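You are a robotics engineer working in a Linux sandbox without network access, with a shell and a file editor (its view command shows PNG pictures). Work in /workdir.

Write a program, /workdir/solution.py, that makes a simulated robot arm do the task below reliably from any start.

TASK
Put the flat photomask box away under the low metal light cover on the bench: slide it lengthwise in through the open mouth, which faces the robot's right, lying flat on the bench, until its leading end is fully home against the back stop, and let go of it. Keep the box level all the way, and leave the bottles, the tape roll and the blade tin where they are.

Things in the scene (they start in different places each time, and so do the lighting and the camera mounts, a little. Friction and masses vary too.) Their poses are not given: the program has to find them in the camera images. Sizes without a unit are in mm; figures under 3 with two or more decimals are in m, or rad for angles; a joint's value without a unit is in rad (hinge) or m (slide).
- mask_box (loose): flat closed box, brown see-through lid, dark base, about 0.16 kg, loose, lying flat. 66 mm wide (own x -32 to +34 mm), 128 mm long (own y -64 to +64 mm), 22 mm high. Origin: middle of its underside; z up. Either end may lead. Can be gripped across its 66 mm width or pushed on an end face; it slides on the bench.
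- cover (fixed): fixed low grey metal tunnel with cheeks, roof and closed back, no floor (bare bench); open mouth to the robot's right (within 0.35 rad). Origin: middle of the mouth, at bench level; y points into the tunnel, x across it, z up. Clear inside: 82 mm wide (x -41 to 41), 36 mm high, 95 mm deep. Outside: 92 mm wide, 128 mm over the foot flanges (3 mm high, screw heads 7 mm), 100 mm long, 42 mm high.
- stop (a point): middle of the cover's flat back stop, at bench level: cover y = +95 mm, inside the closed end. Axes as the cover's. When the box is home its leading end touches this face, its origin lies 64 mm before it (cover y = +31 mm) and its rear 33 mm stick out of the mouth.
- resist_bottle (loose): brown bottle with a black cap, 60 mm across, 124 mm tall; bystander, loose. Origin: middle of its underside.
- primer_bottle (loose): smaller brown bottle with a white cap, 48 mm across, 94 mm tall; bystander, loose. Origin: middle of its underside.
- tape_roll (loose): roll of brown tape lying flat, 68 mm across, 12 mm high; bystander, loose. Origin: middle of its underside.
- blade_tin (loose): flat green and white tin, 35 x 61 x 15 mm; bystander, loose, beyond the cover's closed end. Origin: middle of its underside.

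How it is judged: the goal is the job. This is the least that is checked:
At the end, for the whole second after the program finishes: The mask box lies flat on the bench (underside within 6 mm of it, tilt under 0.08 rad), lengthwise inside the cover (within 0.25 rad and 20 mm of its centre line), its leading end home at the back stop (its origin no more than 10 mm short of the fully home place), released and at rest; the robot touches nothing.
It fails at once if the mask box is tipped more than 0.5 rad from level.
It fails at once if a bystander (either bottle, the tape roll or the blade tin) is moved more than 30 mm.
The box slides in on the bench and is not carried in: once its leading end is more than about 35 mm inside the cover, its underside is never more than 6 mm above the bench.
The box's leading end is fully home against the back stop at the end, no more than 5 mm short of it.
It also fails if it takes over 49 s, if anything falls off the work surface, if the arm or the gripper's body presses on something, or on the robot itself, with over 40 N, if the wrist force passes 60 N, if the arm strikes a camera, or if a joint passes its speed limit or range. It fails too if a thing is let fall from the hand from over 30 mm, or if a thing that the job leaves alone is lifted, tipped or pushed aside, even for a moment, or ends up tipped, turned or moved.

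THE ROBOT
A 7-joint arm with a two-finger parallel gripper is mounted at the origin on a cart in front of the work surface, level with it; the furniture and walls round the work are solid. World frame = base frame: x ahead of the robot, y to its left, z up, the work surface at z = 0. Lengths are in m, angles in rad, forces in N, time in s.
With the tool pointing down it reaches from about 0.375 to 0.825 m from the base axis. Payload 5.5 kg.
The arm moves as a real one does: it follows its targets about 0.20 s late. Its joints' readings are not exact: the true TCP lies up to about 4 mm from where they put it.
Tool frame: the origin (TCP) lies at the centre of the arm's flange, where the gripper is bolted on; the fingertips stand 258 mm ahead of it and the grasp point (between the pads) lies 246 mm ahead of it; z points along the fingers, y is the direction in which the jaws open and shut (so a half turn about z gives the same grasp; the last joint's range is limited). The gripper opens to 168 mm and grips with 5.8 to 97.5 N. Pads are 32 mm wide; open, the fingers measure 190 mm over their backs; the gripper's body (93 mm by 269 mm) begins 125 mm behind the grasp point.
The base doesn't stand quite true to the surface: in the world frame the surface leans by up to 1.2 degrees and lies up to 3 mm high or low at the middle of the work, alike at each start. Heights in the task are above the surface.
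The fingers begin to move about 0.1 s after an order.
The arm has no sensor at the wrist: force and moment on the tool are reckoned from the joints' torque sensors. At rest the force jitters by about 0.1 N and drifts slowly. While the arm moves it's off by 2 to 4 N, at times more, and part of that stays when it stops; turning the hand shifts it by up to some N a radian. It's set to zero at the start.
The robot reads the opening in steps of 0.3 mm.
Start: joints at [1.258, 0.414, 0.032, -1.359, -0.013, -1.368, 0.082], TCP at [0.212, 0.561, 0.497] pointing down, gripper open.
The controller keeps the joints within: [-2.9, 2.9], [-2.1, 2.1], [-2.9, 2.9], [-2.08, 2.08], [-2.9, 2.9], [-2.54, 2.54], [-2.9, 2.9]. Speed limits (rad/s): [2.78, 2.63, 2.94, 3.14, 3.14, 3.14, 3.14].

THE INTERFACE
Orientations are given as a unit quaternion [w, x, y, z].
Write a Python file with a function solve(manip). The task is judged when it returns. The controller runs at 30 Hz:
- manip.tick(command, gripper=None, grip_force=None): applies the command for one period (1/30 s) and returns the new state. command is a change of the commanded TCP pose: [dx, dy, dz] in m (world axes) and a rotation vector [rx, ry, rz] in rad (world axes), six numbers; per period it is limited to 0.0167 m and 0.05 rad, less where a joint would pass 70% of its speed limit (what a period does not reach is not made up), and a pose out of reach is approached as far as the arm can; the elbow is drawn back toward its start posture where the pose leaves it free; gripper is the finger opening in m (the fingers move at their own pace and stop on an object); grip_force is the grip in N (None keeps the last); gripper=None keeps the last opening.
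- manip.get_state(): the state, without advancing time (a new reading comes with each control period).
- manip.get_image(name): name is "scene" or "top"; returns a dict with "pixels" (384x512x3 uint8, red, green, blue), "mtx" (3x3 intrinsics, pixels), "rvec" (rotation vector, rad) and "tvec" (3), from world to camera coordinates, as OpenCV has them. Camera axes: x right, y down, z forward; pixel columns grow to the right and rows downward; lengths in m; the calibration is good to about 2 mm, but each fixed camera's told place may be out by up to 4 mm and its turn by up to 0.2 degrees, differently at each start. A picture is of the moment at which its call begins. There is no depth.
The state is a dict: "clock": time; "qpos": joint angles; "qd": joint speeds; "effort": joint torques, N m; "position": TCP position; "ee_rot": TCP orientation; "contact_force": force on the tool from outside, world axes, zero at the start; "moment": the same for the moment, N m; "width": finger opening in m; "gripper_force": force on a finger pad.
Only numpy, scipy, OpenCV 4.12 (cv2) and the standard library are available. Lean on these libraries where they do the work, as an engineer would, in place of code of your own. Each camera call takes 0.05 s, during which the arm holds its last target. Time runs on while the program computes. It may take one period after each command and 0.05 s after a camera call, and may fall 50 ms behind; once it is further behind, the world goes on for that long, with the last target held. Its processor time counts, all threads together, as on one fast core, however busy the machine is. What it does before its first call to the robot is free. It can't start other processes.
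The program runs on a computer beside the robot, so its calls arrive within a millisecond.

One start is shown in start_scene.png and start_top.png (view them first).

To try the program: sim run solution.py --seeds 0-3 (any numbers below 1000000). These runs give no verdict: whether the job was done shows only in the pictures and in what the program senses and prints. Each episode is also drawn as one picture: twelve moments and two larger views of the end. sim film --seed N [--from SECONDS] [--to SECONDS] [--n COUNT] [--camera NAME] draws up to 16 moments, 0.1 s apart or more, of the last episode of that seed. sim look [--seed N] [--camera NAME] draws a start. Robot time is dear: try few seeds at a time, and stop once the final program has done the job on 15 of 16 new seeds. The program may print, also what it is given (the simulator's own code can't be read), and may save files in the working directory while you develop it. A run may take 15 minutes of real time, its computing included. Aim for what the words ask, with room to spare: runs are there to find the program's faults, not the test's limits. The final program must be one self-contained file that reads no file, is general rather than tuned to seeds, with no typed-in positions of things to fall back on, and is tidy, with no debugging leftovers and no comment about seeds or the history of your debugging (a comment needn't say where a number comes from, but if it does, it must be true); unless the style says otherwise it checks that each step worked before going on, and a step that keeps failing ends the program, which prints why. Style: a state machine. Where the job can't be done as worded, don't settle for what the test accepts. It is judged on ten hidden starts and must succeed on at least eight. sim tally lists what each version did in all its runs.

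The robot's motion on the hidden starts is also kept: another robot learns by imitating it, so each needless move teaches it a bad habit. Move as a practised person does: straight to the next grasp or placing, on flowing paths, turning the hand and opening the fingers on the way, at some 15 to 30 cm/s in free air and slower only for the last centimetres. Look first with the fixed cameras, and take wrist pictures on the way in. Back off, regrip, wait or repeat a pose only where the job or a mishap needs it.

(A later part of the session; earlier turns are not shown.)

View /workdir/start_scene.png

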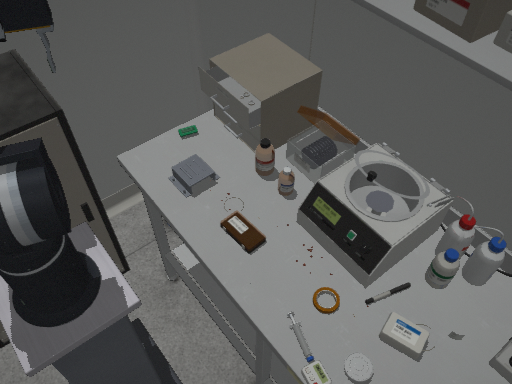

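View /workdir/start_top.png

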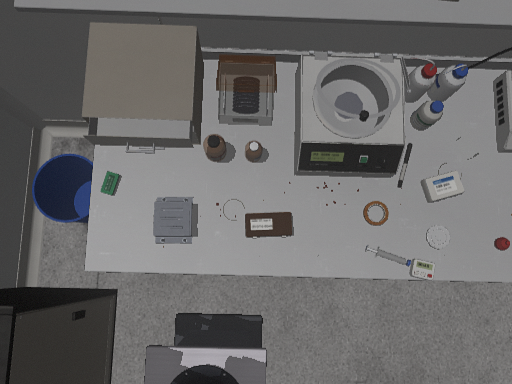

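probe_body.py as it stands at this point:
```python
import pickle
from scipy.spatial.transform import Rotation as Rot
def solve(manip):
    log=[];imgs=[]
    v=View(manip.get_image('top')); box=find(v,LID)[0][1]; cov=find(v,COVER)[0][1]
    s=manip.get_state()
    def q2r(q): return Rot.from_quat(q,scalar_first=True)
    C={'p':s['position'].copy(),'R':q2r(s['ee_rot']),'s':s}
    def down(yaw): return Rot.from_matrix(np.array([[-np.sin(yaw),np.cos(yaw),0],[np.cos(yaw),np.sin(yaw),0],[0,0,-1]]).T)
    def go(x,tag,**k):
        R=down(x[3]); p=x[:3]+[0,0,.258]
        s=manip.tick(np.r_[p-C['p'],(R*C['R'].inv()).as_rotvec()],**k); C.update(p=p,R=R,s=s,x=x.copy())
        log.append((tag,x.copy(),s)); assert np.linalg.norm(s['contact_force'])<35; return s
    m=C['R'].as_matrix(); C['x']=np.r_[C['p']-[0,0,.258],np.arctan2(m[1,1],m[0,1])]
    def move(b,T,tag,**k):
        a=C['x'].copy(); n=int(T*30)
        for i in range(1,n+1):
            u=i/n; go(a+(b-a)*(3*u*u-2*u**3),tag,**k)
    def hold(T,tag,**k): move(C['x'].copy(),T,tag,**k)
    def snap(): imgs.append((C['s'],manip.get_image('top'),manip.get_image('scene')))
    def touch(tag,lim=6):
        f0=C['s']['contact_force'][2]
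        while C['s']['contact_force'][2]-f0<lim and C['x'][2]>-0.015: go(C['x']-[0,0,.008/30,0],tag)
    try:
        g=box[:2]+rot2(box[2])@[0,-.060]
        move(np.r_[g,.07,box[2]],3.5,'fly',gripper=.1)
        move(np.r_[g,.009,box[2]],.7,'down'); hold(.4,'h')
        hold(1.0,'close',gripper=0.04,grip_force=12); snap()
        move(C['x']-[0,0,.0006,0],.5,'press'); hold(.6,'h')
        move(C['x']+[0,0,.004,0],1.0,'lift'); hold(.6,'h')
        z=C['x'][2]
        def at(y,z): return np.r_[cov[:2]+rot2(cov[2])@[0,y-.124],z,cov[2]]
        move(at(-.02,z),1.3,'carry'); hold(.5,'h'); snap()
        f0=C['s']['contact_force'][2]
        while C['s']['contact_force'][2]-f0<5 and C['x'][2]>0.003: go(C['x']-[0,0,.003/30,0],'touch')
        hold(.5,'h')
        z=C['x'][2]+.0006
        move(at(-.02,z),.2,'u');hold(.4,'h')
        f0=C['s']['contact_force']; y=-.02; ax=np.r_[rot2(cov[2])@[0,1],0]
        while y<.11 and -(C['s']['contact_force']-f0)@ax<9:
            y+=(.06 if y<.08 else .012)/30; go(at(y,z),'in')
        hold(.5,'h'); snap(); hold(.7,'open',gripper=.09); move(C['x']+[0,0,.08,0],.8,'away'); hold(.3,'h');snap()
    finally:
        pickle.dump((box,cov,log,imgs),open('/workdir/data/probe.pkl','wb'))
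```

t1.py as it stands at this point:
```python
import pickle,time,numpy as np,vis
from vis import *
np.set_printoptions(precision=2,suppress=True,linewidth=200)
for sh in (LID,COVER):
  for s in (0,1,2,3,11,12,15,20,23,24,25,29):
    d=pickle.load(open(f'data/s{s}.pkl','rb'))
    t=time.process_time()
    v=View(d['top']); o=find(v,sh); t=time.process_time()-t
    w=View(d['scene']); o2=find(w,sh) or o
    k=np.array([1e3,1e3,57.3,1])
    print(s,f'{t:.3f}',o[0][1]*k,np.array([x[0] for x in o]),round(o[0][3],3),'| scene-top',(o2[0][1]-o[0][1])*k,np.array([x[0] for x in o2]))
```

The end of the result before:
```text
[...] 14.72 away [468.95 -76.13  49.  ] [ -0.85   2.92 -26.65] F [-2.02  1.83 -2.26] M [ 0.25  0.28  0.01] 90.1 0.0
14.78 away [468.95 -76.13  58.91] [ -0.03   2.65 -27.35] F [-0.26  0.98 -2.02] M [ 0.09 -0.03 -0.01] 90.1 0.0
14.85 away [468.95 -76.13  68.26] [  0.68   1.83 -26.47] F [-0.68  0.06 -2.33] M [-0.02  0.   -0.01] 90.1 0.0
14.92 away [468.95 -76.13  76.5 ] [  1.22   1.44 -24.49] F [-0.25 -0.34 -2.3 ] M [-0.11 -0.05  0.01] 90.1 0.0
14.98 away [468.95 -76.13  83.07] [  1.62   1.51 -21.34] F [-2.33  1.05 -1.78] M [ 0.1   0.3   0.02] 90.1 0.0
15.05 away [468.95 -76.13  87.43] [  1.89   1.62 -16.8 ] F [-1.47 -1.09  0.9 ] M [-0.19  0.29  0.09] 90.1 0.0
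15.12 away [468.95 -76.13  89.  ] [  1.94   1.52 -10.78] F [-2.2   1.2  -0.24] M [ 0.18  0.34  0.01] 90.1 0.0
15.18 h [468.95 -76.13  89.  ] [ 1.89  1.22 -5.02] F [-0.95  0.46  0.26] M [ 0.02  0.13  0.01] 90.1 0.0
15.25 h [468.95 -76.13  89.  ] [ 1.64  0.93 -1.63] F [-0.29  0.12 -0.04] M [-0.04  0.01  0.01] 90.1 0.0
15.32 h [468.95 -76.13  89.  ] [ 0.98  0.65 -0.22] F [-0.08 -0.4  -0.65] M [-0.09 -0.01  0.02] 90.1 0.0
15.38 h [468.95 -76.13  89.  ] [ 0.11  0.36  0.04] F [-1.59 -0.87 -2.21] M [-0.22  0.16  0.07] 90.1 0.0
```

```bash
cd /workdir; python3 - <<'E'
import pickle,numpy as np,cv2
box,cov,log,imgs=pickle.load(open('data/probe.pkl','rb'))
rows=[]
for s,a,b in imgs:
    rows.append(np.vstack([cv2.resize(a['pixels'][150:290,150:290],None,fx=3.4,fy=3.4,interpolation=cv2.INTER_CUBIC),cv2.resize(b['pixels'][130:270,150:290],None,fx=3.4,fy=3.4,interpolation=cv2.INTER_CUBIC)]))
cv2.imwrite('v.png',cv2.convertScaleAbs(np.hstack(rows)[:,:,::-1],alpha=1.5))
E
```

View /workdir/v.png

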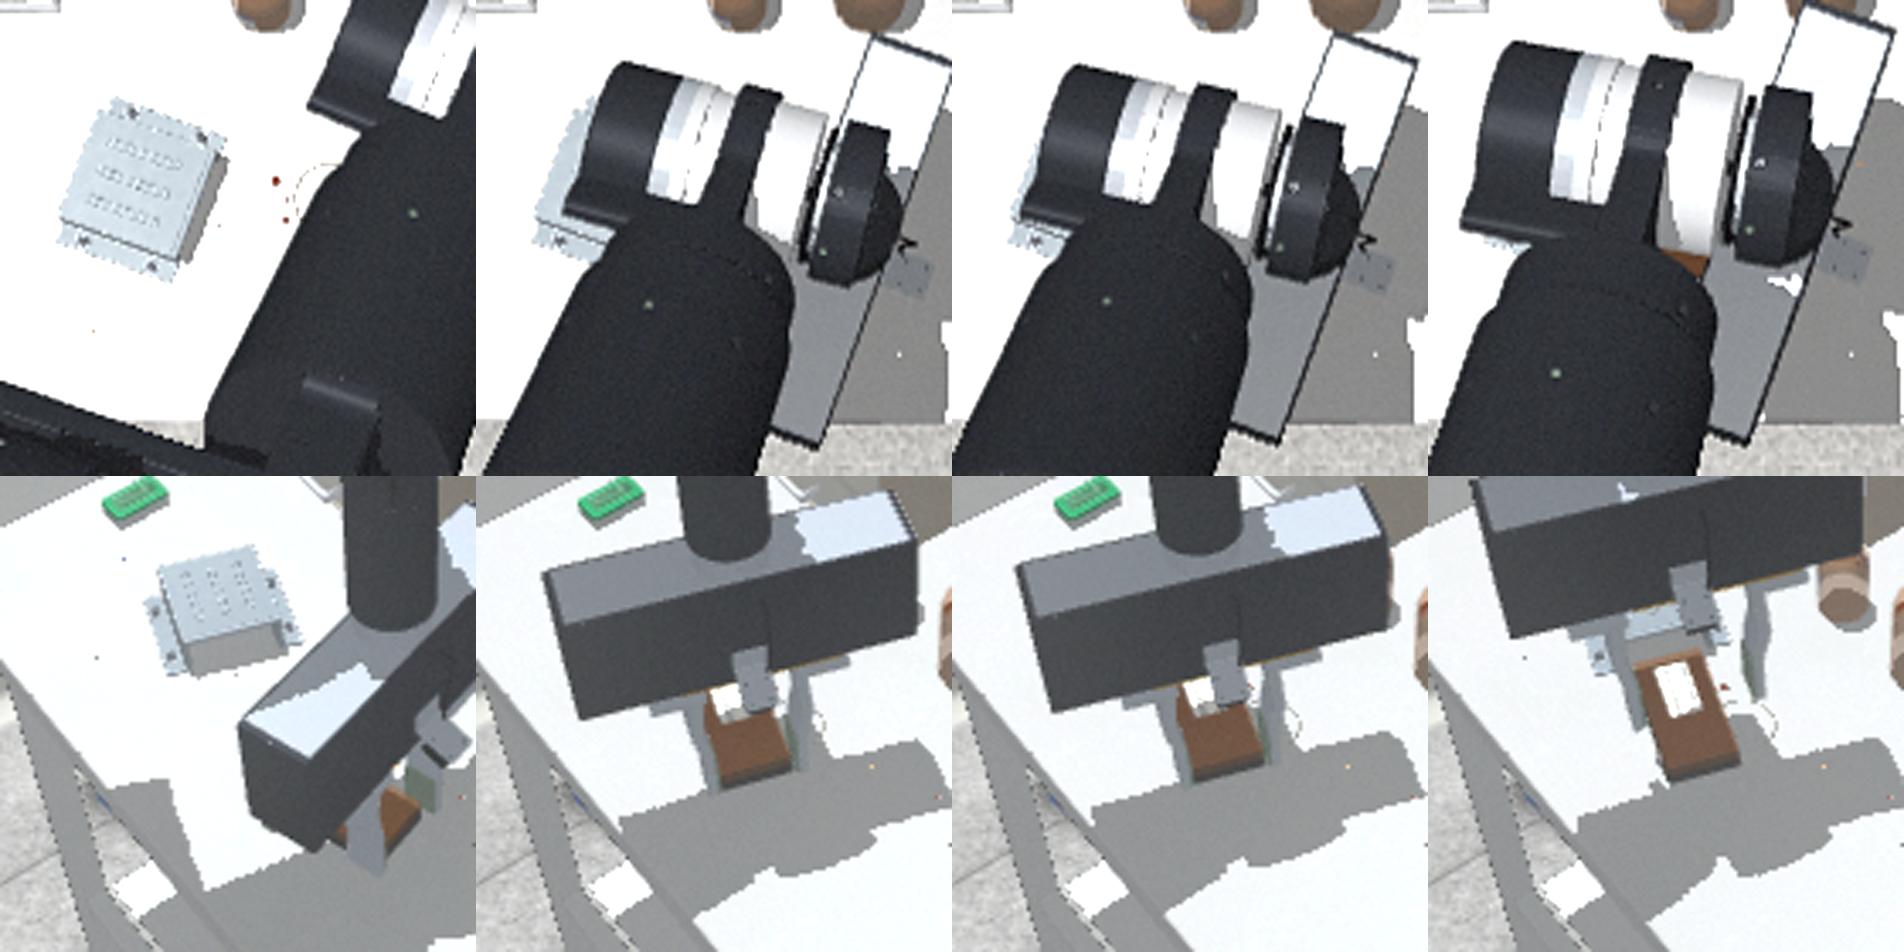

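```bash
cd /workdir; python3 - <<'E'
s=open('probe_body.py').read()
i=s.index("        hold(1.0,'close'"); j=s.index("    finally")
s=s[:i]+'''        hold(.7,'close',gripper=0.04,grip_force=7)
        def feel():
            hold(.3,'h'); f0=C['s']['contact_force'][2]
            while C['s']['contact_force'][2]-f0<5 and C['x'][2]>0.003: go(C['x']-[0,0,.004/30,0],'touch')
            s=C['s']; print('touch',(s['position']+q2r(s['ee_rot']).apply([0,0,.258]))*1e3,s['contact_force'])
            move(np.r_[C['x'][:2],.013,C['x'][3]],.2,'up')
        move(C['x']+[0,0,.002,0],.3,'up'); feel()
        for p in ((.495,-.28),(.52,-.08),(.42,-.06)):
            move(np.r_[p,.013,0],1.2,'carry'); feel()
        move(np.r_[.43,-.15,.012,-1.2],1.5,'turn'); hold(.4,'h'); snap()
        move(C['x']+[0,0,.02,0],.5,'up'); hold(.4,'h'); snap(); hold(.8,'h'); snap()
        move(C['x']-[0,0,.02,0],.5,'dn'); hold(.4,'h',gripper=.09)
'''+s[j:]
open('probe_body.py','w').write(s)
E
cat vis.py probe_body.py > probe.py; sim run probe.py --seeds 1;  python3 - <<'E'
import pickle,numpy as np,cv2
box,cov,log,imgs=pickle.load(open('data/probe.pkl','rb'))
rows=[]
for s,a,b in imgs:
    rows.append(np.vstack([cv2.resize(a['pixels'][170:270,210:310],None,fx=6,fy=6,interpolation=cv2.INTER_CUBIC),cv2.resize(b['pixels'][170:270,190:290],None,fx=6,fy=6,interpolation=cv2.INTER_CUBIC)]))
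cv2.imwrite('v.png',cv2.convertScaleAbs(np.hstack(rows)[:,:,::-1],alpha=1.4))
E
```

View /workdir/v.png

```text
seed 1: ran (21.42 s)
  peaks (forces smoothed over 0.04 s; joint_speed as a share of its limit): {'wrist_N': 12.8, 'joint_speed': 0.43}
  printed:
    touch [ 445.25435299 -281.53020579    9.49193339] [0.04915103 3.983588   7.96950457]
    touch [ 495.0835111  -279.74404346    9.44668712] [0.75071057 2.91995196 7.26745784]
    touch [520.09707245 -79.75511582   9.96105425] [1.17467628 0.80717305 5.55255259]
    touch [420.16904988 -59.71261432  10.2354706 ] [0.09268743 1.14301611 4.75809954]
seed 1 drawn, picture: /workdir/pics/film_15_1.png
1 run
```

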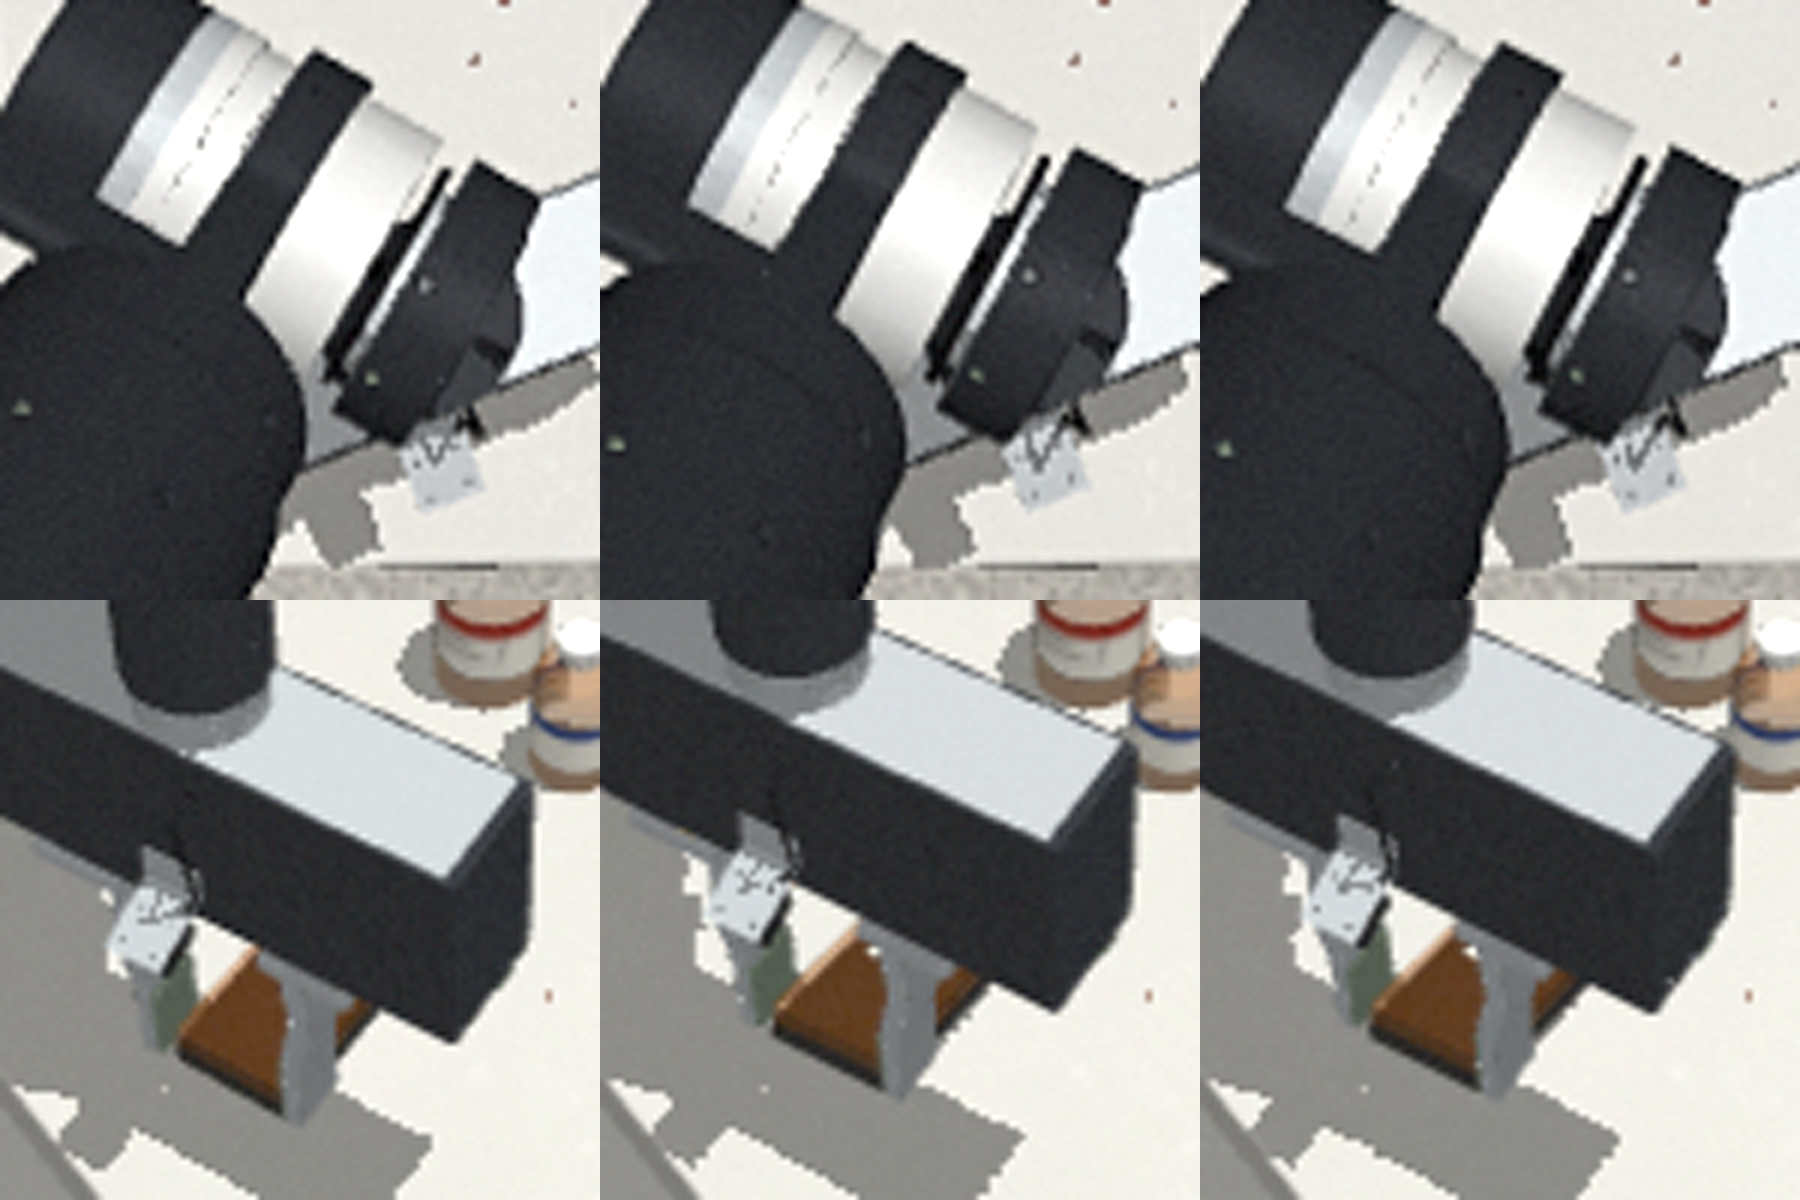

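```bash
cd /workdir; cat > solution.py <<'E'
"""Slide the photomask box under the light cover.

The box is pinched lightly by its rear end, which stays outside the cover, and
is steered over the bench and home in one stroke.

    LOOK -> REACH -> GRIP -> SLIDE -> RELEASE -> CHECK -> done

Mishaps: a bump in REACH or a bad GRIP leads through STAND_CLEAR to a new LOOK,
a snag in SLIDE through BACK_OFF to a new SLIDE, a box short of home in CHECK
to a new REACH.

Flat poses are (x, y, yaw); at yaw 0 a thing's long axis points along world +y.
Hand poses are (x, y, z, yaw, dip) of the point between the fingertips.
"""
import itertools
from collections import Counter, deque
from dataclasses import dataclass

import cv2
import numpy as np
from scipy.interpolate import BPoly
from scipy.optimize import least_squares
from scipy.spatial.transform import Rotation

DT = 1 / 30
TIME_BUDGET = 45.0          # s
MAX_MISHAPS = 3             # of one kind; the last one ends the program

# Sizes, m
FINGER_LENGTH = 0.258
BOX_LENGTH, BOX_WIDTH = 0.128, 0.066
LID_BOTTOM, LID_TOP = 0.010, 0.022
DEPTH = 0.095               # from the mouth to the back stop

# Grip
OPENING = 0.094
GRIP_FORCE = 10.0           # N; light, so that the box can pivot between the pads
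GRIP_INSET = 0.004          # from the box's rear end to the middle of the pads
NOSE = BOX_LENGTH - GRIP_INSET
TIP_HEIGHT = 0.009
HEEL_GAP = 0.0013           # rear end eased up, so the stiff arm does not press on the bench
DIP = 0.02                  # rad; hand pitched forward, so the nose stays on the bench

# Motion
AIR_SPEED, SLIDE_SPEED, ENTRY_SPEED, TUNNEL_SPEED, HOME_SPEED = 0.28, 0.18, 0.06, 0.09, 0.025
ACCELERATION = 0.45
GATE = 0.018                # the box is in line this far before the mouth
OVERTRAVEL = 0.016          # the stop is felt for this far beyond where it was seen
HOME_WINDOW = 0.008         # resistance this near to the stop is taken for the stop
SIDESTEP = 0.007
CLEAR_HEIGHT = 0.11

# Forces, N
BUMP_FORCE, STOP_FORCE, PRESS_FORCE = 14.0, 6.0, 7.0


class Failure(Exception):
    """The job cannot go on; the message says why."""


def to_world(pose, points):
    c, s = np.cos(pose[2]), np.sin(pose[2])
    return np.asarray(points) @ np.array([[c, s], [-s, c]]) + pose[:2]


def to_local(pose, points):
    c, s = np.cos(pose[2]), np.sin(pose[2])
    return (np.asarray(points) - pose[:2]) @ np.array([[c, -s], [s, c]])


# ---------------------------------------------------------------- vision

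def cuboid(xs, ys, zs):
    """Corners in m of a cuboid whose extents are given in mm."""
    return np.array(list(itertools.product(xs, ys, zs))) / 1000


@dataclass(frozen=True)
class Shape:
    name: str
    parts: tuple            # cuboids that make up the silhouette
    tint: int               # +1 bluer than the bench, -1 redder
    thresholds: tuple       # tints at which to look for it
    middle: tuple           # middle of the silhouette in the thing's own frame
    size: tuple             # sides of its footprint, shorter first
    yaw_step: float         # turn after which the footprint looks about the same


LID = Shape("mask box", (cuboid((-32, 32), (-64, 64), (10, 22)),),
            -1, (0.12, 0.06, 0.25), (0, 0, 0.018), (0.064, 0.128), np.pi)
COVER = Shape("cover",
              (cuboid((-46, 46), (0, 100), (36, 42)), cuboid((-46, 46), (95, 100), (0, 42)),
               cuboid((-46, -41), (0, 100), (0, 42)), cuboid((41, 46), (0, 100), (0, 42)),
               cuboid((-64, -41), (0, 100), (0, 3)), cuboid((41, 64), (0, 100), (0, 3))),
              +1, (0.04, 0.07, 0.02, 0.11), (0, 0.05, 0.025), (0.104, 0.128), np.pi / 2)


class View:
    """One calibrated picture, reduced to its blue-to-red ratio, which shadows hardly change."""

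    MAX_MISFIT = 0.8        # px, mean distance between outline and model
    STRONG_TINT = 0.3

    def __init__(self, image):
        self.mtx = np.asarray(image["mtx"], float)
        self.rot = cv2.Rodrigues(np.asarray(image["rvec"], float))[0]
        self.eye = -self.rot.T @ np.ravel(image["tvec"])
        rgb = image["pixels"].astype(np.float32) + 8
        blue = np.log(rgb[..., 2] / rgb[..., 0])
        brightness = rgb[::4, ::4, 1]
        blue -= np.median(blue[::4, ::4][brightness >= np.percentile(brightness, 70)])
        # Vivid blue or green things, such as the tin, are not grey metal.
        vivid = cv2.dilate((blue > self.STRONG_TINT).astype(np.uint8), np.ones((3, 3), np.uint8))
        self.blue = np.where(vivid, 0, blue)

    def project(self, points):
        q = (points - self.eye) @ self.rot.T @ self.mtx.T
        return q[:, :2] / q[:, 2:]

    def on_plane(self, pixels, height):
        rays = np.c_[pixels, np.ones(len(pixels))] @ np.linalg.inv(self.mtx).T @ self.rot
        return (self.eye + rays * (height - self.eye[2]) / rays[:, 2:])[:, :2]

    def hulls(self, shape, pose):
        for part in shape.parts:
            pixels = self.project(np.c_[to_world(pose, part[:, :2]), part[:, 2]])
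            yield pixels[cv2.convexHull(pixels.astype(np.float32), returnPoints=False).ravel()]

    def distances(self, shape, pose, pixels):
        """Signed distance of each pixel from the shape's silhouette."""
        per_part = []
        for hull in self.hulls(shape, pose):
            edges = np.roll(hull, -1, axis=0) - hull
            normals = edges[:, ::-1] * (1, -1) / np.linalg.norm(edges, axis=1, keepdims=True)
            per_part.append((normals @ pixels.T - (normals * hull).sum(1)[:, None]).max(0))
        return np.min(per_part, axis=0)

    def outline(self, shape, pose):
        """Sub-pixel outline of the tinted patch near the expected silhouette, or None."""
        inside = np.zeros(self.blue.shape, np.uint8)
        for hull in self.hulls(shape, pose):
            cv2.fillConvexPoly(inside, np.rint(hull).astype(np.int32), 1)
        if not inside.any():
            return None
        near = cv2.dilate(inside, np.ones((13, 13), np.uint8))
        x, y, w, h = cv2.boundingRect(near)
        window = np.s_[y:y + h, x:x + w]
        tint, inside, near = shape.tint * self.blue[window], inside[window] > 0, near[window] > 0
        level = min(np.median(tint[inside]), self.STRONG_TINT)
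        bench = np.median(tint[near & ~inside])
        tint = np.where(near, np.minimum(tint, level), bench).astype(np.float32)
        mask = cv2.resize(tint, None, fx=4, fy=4) > 0.45 * level + 0.55 * bench
        mask = cv2.morphologyEx(mask.astype(np.uint8), cv2.MORPH_CLOSE,
                                cv2.getStructuringElement(cv2.MORPH_ELLIPSE, (9, 9)))
        contours = cv2.findContours(mask, cv2.RETR_EXTERNAL, cv2.CHAIN_APPROX_NONE)[0]
        patch = max(contours, key=cv2.contourArea, default=None)
        if patch is None or cv2.contourArea(patch) < 0.6 * 16 * inside.sum():
            return None
        return (patch[::4, 0] + 0.5) / 4 - 0.5 + (x, y)

    def fit(self, shape, guess):
        """Pose near the guess at which the shape matches the picture, or None."""
        pixels = self.outline(shape, guess)
        if pixels is None:
            return None
        # The fourth unknown is the outline's uniform swelling in px.
        result = least_squares(lambda p: self.distances(shape, p, pixels) - p[3], np.r_[guess, 0],
                               loss="soft_l1", f_scale=0.4, x_scale=(0.002, 0.002, 0.04, 1),
                               ftol=1e-3, max_nfev=20)
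        misfit = np.mean(np.abs(result.fun)) + 0.4 * abs(result.x[3])
        return result.x[:3] if misfit < self.MAX_MISFIT else None

    def find(self, shape):
        """Search the arm's reach for a patch of the shape's tint and size, and fit the shape."""
        tint = cv2.GaussianBlur(shape.tint * self.blue, (0, 0), 0.8)
        for threshold in shape.thresholds:
            mask = cv2.morphologyEx((tint > threshold).astype(np.uint8), cv2.MORPH_OPEN,
                                    np.ones((3, 3), np.uint8))
            for contour in cv2.findContours(mask, cv2.RETR_LIST, cv2.CHAIN_APPROX_SIMPLE)[0]:
                if cv2.contourArea(contour) < 200:
                    continue
                footprint = self.on_plane(contour[:, 0], shape.middle[2]).astype(np.float32)
                centre, sides, degrees = cv2.minAreaRect(footprint)
                in_reach = centre[0] > 0 and 0.35 < np.hypot(*centre) < 0.825
                if not in_reach or not np.allclose(sorted(sides), shape.size, atol=0.02):
                    continue
                yaw = np.radians(degrees) + (np.pi / 2 if sides[0] > sides[1] else 0)
                yaw = (yaw + shape.yaw_step / 2) % shape.yaw_step - shape.yaw_step / 2
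                origin = to_world(np.r_[centre, yaw], np.negative(shape.middle[:2]))
                pose = self.fit(shape, np.r_[origin, yaw])
                if pose is not None:
                    return pose
        return None

    def stick_out(self, cover):
        """How far the lid sticks out of the cover's mouth, or None if its end is not seen."""
        rows, columns = np.nonzero(-self.blue > LID.thresholds[0])
        x, y = to_local(cover, self.on_plane(np.c_[columns, rows], LID_BOTTOM)).T
        y = np.sort(y[(np.abs(x) < 0.022) & (y < 0) & (y > -BOX_LENGTH - 0.02)])
        # The lid is a dense run of pixels; stains on the bench are sparse.
        dense = np.flatnonzero(y[20:] - y[:-20] < 0.007) if len(y) > 40 else []
        return -y[dense[0] + 5] if len(dense) else None


# ---------------------------------------------------------------- motion

def bezier(*points):
    return BPoly(np.array(points, float)[:, None, :], [0, 1])(np.linspace(0, 1, 200))


def timed(path, speed):
    """One pose per control period along a path, from rest to rest, within a speed limit."""
    steps = np.diff(path, axis=0)
    lengths = np.linalg.norm(steps[:, :4] * (1, 1, 1, 0.08), axis=1) + 1e-9
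    v = np.broadcast_to(speed, len(path)).astype(float)
    v[[0, -1]] = 0
    for i, length in enumerate(lengths):
        v[i + 1] = min(v[i + 1], np.sqrt(v[i] ** 2 + 2 * ACCELERATION * length))
    for i, length in reversed(list(enumerate(lengths))):
        v[i] = min(v[i], np.sqrt(v[i + 1] ** 2 + 2 * ACCELERATION * length))
    times = np.r_[0, np.cumsum(2 * lengths / (v[:-1] + v[1:]))]
    ticks = np.arange(DT, times[-1] + DT, DT)
    return np.column_stack([np.interp(ticks, times, column) for column in path.T])


class Arm:
    """Drives the fingertips by absolute hand poses."""

    DOWN = Rotation.from_matrix([[0, 1, 0], [1, 0, 0], [0, 0, -1]])    # jaws along world x

    def __init__(self, manip):
        self.manip = manip
        self.state = manip.get_state()
        self.forces = deque([self.state["contact_force"]], maxlen=2)
        self.tcp = np.array(self.state["position"])
        self.turn = Rotation.from_quat(self.state["ee_rot"], scalar_first=True)
        self.target = self.pose

    @property
    def pose(self):
        """The measured hand pose, with the dip left out."""
        axes = Rotation.from_quat(self.state["ee_rot"], scalar_first=True).as_matrix()
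        tip = self.state["position"] + FINGER_LENGTH * axes[:, 2]
        return np.r_[tip, np.arctan2(axes[1, 1], axes[0, 1]), 0]

    @property
    def force(self):
        return np.mean(self.forces, axis=0)

    def step(self, target=None, **gripper):
        if target is not None:
            self.target = np.array(target)
        turn = Rotation.from_euler("xz", (-self.target[4], self.target[3])) * self.DOWN
        tcp = self.target[:3] - turn.apply((0, 0, FINGER_LENGTH))
        command = np.r_[tcp - self.tcp, (turn * self.turn.inv()).as_rotvec()]
        self.state = self.manip.tick(command, **gripper)
        self.tcp, self.turn = tcp, turn
        self.forces.append(self.state["contact_force"])

    def follow(self, path, speed, **gripper):
        for target in timed(path, speed):
            self.step(target, **gripper)

    def wait_until(self, condition, seconds, **gripper):
        for _ in range(round(seconds / DT)):
            self.step(**gripper)
            if condition():
                return True
        return False


def raised(pose, height):
    return np.r_[pose[:2], height, pose[3], 0]


# ---------------------------------------------------------------- the job

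class Job:
    """The state machine: each state is a method that returns the next state."""

    def __init__(self, manip):
        self.manip = manip
        self.arm = Arm(manip)
        self.lookout = self.arm.pose        # from here the arm hides nothing from the cameras
        self.mishaps = Counter()
        self.box = self.cover = self.cover_in_scene = None
        self.bench_level = None             # fingertip height at which the held box lies flat
        self.lane = 0.0                     # sideways correction to the cover's centre line
        self.snag_side = 0.0

    def run(self):
        state = self.look
        while state is not None:
            if self.arm.state["clock"] > TIME_BUDGET:
                raise Failure("out of time")
            state = state()

    def mishap(self, what, remedy):
        self.mishaps[what] += 1
        if self.mishaps[what] >= MAX_MISHAPS:
            raise Failure(f"{what}, {MAX_MISHAPS} times")
        print(f"{what}; trying again")
        return remedy

    def nose(self, hand):
        """The middle of the held box's leading end, in the cover's frame."""
        return to_local(self.cover, to_world(hand[[0, 1, 3]], (0, NOSE)))

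    def look(self):
        top, scene = [View(self.manip.get_image(name)) for name in ("top", "scene")]
        shapes = (LID, COVER)
        poses = [top.find(shape) for shape in shapes]
        for shape, pose in zip(shapes, poses):
            if pose is None:
                return self.mishap(f"the {shape.name} was not found", self.look)
        # The cameras' errors are independent: go nearly halfway to what the second one sees.
        seconds = [scene.fit(shape, pose) for shape, pose in zip(shapes, poses)]
        shifts = [second - pose for second, pose in zip(seconds, poses) if second is not None]
        shift = 0.45 * np.mean(shifts, axis=0) if shifts else 0
        self.box, self.cover = poses[0] + shift, poses[1] + shift
        self.cover_in_scene = seconds[1]
        return self.reach

    def reach(self):
        arm = self.arm
        grasp = np.r_[to_world(self.box, (0, GRIP_INSET - BOX_LENGTH / 2)), TIP_HEIGHT, self.box[2], 0]
        start = arm.target
        above = raised(grasp, min(start[2], CLEAR_HEIGHT))
        # Swing round the base, where a straight line would pass too close to it.
        via = (start + raised(grasp, start[2])) / 2
        via[:2] *= (np.hypot(*start[:2]) + np.hypot(*grasp[:2])) / 2 / np.hypot(*via[:2])
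        path = bezier(start, via, above, raised(grasp, 0.7 * above[2]), grasp)
        speed = np.interp(path[:, 2] - TIP_HEIGHT, (0.003, 0.08), (0.04, AIR_SPEED))
        for target in timed(path, speed):
            arm.step(target, gripper=OPENING)
            if np.linalg.norm(arm.force) > BUMP_FORCE:
                arm.step(raised(arm.pose, arm.pose[2] + 0.005))
                return self.mishap("the hand bumped into something", self.stand_clear)
        if not arm.wait_until(lambda: np.linalg.norm((arm.pose - grasp)[:3]) < 0.004, 1.0):
            return self.mishap("the hand did not get to the box", self.stand_clear)
        return self.grip

    def grip(self):
        arm = self.arm

        def holding():
            return (arm.state["gripper_force"] > GRIP_FORCE / 2
                    and abs(arm.state["width"] - BOX_WIDTH) < 0.002)

        if not arm.wait_until(holding, 1.0, gripper=BOX_WIDTH - 0.025, grip_force=GRIP_FORCE):
            return self.mishap("the fingers did not close on the box", self.stand_clear)
        self.bench_level = arm.pose[2]
        return self.slide

    def slide_path(self):
        """Hand poses and speeds that bring the box into line and on to beyond the stop."""
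        hand = self.arm.target
        start = np.r_[self.nose(hand), hand[3] - self.cover[2]]
        track = np.linspace((self.lane, max(start[1], -GATE), 0), (self.lane, DEPTH + OVERTRAVEL, 0), 130)
        if start[1] < -GATE:
            lead_in = max(0.45 * (-GATE - start[1]), 0.01)
            curve = bezier(start, (self.lane, -GATE - lead_in, 0), (self.lane, -GATE - lead_in / 2, 0), track[0])
            track = np.vstack([curve[:-1], track])
        yaw = self.cover[2] + track[:, 2]
        xy = to_world(self.cover, track[:, :2]) - NOSE * np.c_[-np.sin(yaw), np.cos(yaw)]
        ease = np.minimum(np.linalg.norm(xy - xy[0], axis=1) / 0.005, 1)
        height = hand[2] + ease * (self.bench_level + HEEL_GAP - hand[2])
        dip = hand[4] + np.linspace(0, 4, len(track)).clip(0, 1) * (DIP - hand[4])
        speed = np.interp(track[:, 1], (-0.06, -0.008, 0.012, 0.03, DEPTH - 0.025, DEPTH - 0.004),
                          (SLIDE_SPEED, ENTRY_SPEED, ENTRY_SPEED, TUNNEL_SPEED, TUNNEL_SPEED, HOME_SPEED))
        return np.c_[xy, height, yaw, dip], speed

    def slide(self):
        arm = self.arm
        inward = np.array([-np.sin(self.cover[2]), np.cos(self.cover[2]), 0])
        targets = timed(*self.slide_path())
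        # Recent readings stand for the force sensing's bias, which wanders as the arm moves.
        readings = deque([np.r_[arm.force, arm.state["moment"]]] * 8, maxlen=30)
        rise = 0.0
        for target in itertools.chain(targets, [targets[-1]] * 12):
            arm.step(target + (0, 0, rise, 0, 0))
            if arm.state["width"] < BOX_WIDTH - 0.006:
                return self.mishap("the box slipped out of the fingers", self.stand_clear)
            readings.append(np.r_[arm.force, arm.state["moment"]])
            load = readings[-1] - np.median(readings, axis=0)
            if -load[:3] @ inward > STOP_FORCE:
                break
            if arm.force[2] > PRESS_FORCE:
                rise = min(rise + 0.0001, 0.003)
        else:
            return self.mishap("the back stop was not felt", self.release)
        if self.nose(arm.pose)[1] > DEPTH - HOME_WINDOW:
            return self.release
        # A caught corner twists the hand toward its own side.
        self.snag_side = -np.sign(load[5])
        self.unload()
        return self.mishap("the box snagged on its way in", self.back_off)

    def unload(self):
        """Stop pushing: draw the target back to where the hand is."""
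        arm = self.arm
        for target in np.linspace(arm.target, np.r_[arm.pose[:2], arm.target[2:]], 3)[1:]:
            arm.step(target)

    def back_off(self):
        arm = self.arm
        x, y = self.nose(arm.target)
        back = min(y, -GATE) - 0.012
        self.lane -= SIDESTEP * self.snag_side
        goal = np.r_[to_world(self.cover, (x, back - NOSE)), arm.target[2], self.cover[2], arm.target[4]]
        arm.follow(bezier(arm.target, goal), TUNNEL_SPEED)
        return self.slide

    def release(self):
        arm = self.arm
        arm.target[2] -= HEEL_GAP / 2
        self.unload()
        if not arm.wait_until(lambda: arm.state["width"] > BOX_WIDTH + 0.008, 1.0, gripper=OPENING):
            raise Failure("the fingers did not open")
        arm.follow(bezier(arm.target, raised(arm.target, CLEAR_HEIGHT)), AIR_SPEED)
        arm.wait_until(lambda: arm.pose[2] > CLEAR_HEIGHT - 0.005, 0.5)
        return self.check

    def check(self):
        seen = None
        if self.cover_in_scene is not None:
            seen = View(self.manip.get_image("scene")).stick_out(self.cover_in_scene)
        if seen is None:
            print("the box was put in, but the camera could not confirm that it is home")
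            return None
        short = seen - (BOX_LENGTH - DEPTH)
        if short > 0.004:
            self.box = np.r_[to_world(self.cover, (self.lane, BOX_LENGTH / 2 - seen)), self.cover[2]]
            return self.mishap("the box is short of home", self.reach)
        print(f"the box is home: {seen * 1000:.0f} mm of it stick out")
        return None

    def stand_clear(self):
        arm = self.arm
        arm.wait_until(lambda: arm.state["width"] > OPENING - 0.005, 1.0, gripper=OPENING)
        high = raised(arm.target, self.lookout[2])
        arm.follow(bezier(arm.target, high, high, self.lookout), AIR_SPEED)
        return self.look


def solve(manip):
    cv2.setNumThreads(1)
    try:
        Job(manip).run()
    except Failure as failure:
        print(f"gave up: {failure}")
E
for s in $(seq 34 110); do p=$(sim look --seed $s --camera top | awk '{print $2}'); mv $p looks/top_$s.png; done
cat > t3.py <<'E'
import pickle,time,glob,numpy as np,cv2
from solution import *
cv2.setNumThreads(1)
np.set_printoptions(precision=2,suppress=True,linewidth=200)
k=np.array([1e3,1e3,57.3])
for s in (0,1,2,3,11,12,15,20,23,24,25,29):
    d=pickle.load(open(f'data/s{s}.pkl','rb')); t=time.process_time()
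    v=View(d['top']);w=View(d['scene']); o=[]
    for sh in (LID,COVER):
        p=v.find(sh); q=w.fit(sh,p); o+=[p*k,None if q is None else (q-p)*k]
    print(s,f'{time.process_time()-t:.2f}',*o)
im=dict(d['top']);B=[];C=[]
for f in sorted(glob.glob('looks/top_*')):
    im['pixels']=cv2.imread(f)[:,:,::-1]; v=View(im); b=v.find(LID); c=v.find(COVER)
    if b is None or c is None: print(f,b,c); continue
    B.append(np.r_[b*k,c*k,to_local(c,to_world(b,(0,.064)))*1e3,(b[2]-c[2])*57.3])
B=np.array(B);print(len(B),B.min(0),B.max(0),sep='\n')
E
python3 t3.py
```

```text
0 0.22 [ 487.24 -143.76   15.48] [-3.63  0.58 -0.3 ] [512.6   46.34 -19.6 ] [-3.7   2.32 -0.37]
1 0.16 [ 452.11 -222.48   -6.15] [ 3.38 -7.12 -0.42] [500.69 118.38  17.82] [ 3.91 -4.35 -0.09]
2 0.18 [ 475.2  -175.74  -30.56] [-6.    1.44 -0.07] [492.48  50.17 -16.47] [-5.31  3.15 -0.12]
3 0.16 [ 442.05 -229.62  -23.14] [-1.45 -0.75 -0.3 ] [479.22  39.42   3.13] [-0.74  0.01 -0.18]
11 0.18 [ 439.23 -143.33  -25.47] [-1.05 -2.69 -0.22] [475.73  67.99 -19.1 ] [-0.32 -1.61  0.03]
12 0.16 [ 456.43 -257.79  -26.39] [-0.24 -7.97 -0.42] [489.11 116.03 -13.18] [-0.25 -5.89 -0.09]
15 0.15 [ 469.56 -272.41  -10.63] [-0.39 -6.08 -0.62] [511.48 103.28 -18.28] [ 2.52 -3.24 -0.42]
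20 0.17 [ 459.4  -291.54   33.35] [ 0.58  0.41 -0.19] [488.63  61.14   0.78] [ 2.09  1.76 -0.16]
23 0.16 [ 476.04 -156.58  -19.45] [-1.98  1.19 -0.11] [514.09  81.18 -15.94] [-1.79  2.8   0.21]
24 0.20 [ 466.3  -197.27  -28.38] [ -2.18 -10.08  -0.26] [489.27  64.53   0.37] [-2.17 -9.79 -0.53]
25 0.16 [ 433.45 -267.26   19.83] [-2.38 -5.78 -0.52] [480.01  17.81  -5.22] [-0.45 -4.7  -0.57]
29 0.22 [ 442.3  -293.6    -8.03] [ 5.01 -8.24 -0.51] [474.15  70.57  -9.52] [ 8.11 -4.32 -0.1 ]
looks/top_95.png [ 0.48 -0.21  0.32] None
100
[ 432.27 -300.49  -35.12  474.15   16.15  -19.88 -172.71 -323.    -52.71]
[ 523.48 -113.69   34.87  555.27  141.48   19.76   87.85 -102.32   49.84]
```

```bash
cd /workdir; python3 - <<'E'
import pickle,numpy as np,cv2
from solution import *
im=dict(pickle.load(open('data/s29.pkl','rb'))['top']); p=cv2.imread('looks/top_95.png'); im['pixels']=p[:,:,::-1]; v=View(im)
cv2.imwrite('v.png',cv2.resize(np.hstack([p[130:300,70:330],cv2.cvtColor(np.clip(128+v.blue*700,0,255).astype(np.uint8),cv2.COLOR_GRAY2BGR)[130:300,70:330]]),None,fx=3.5,fy=3.5,interpolation=cv2.INTER_NEAREST))
E
```

View /workdir/v.png

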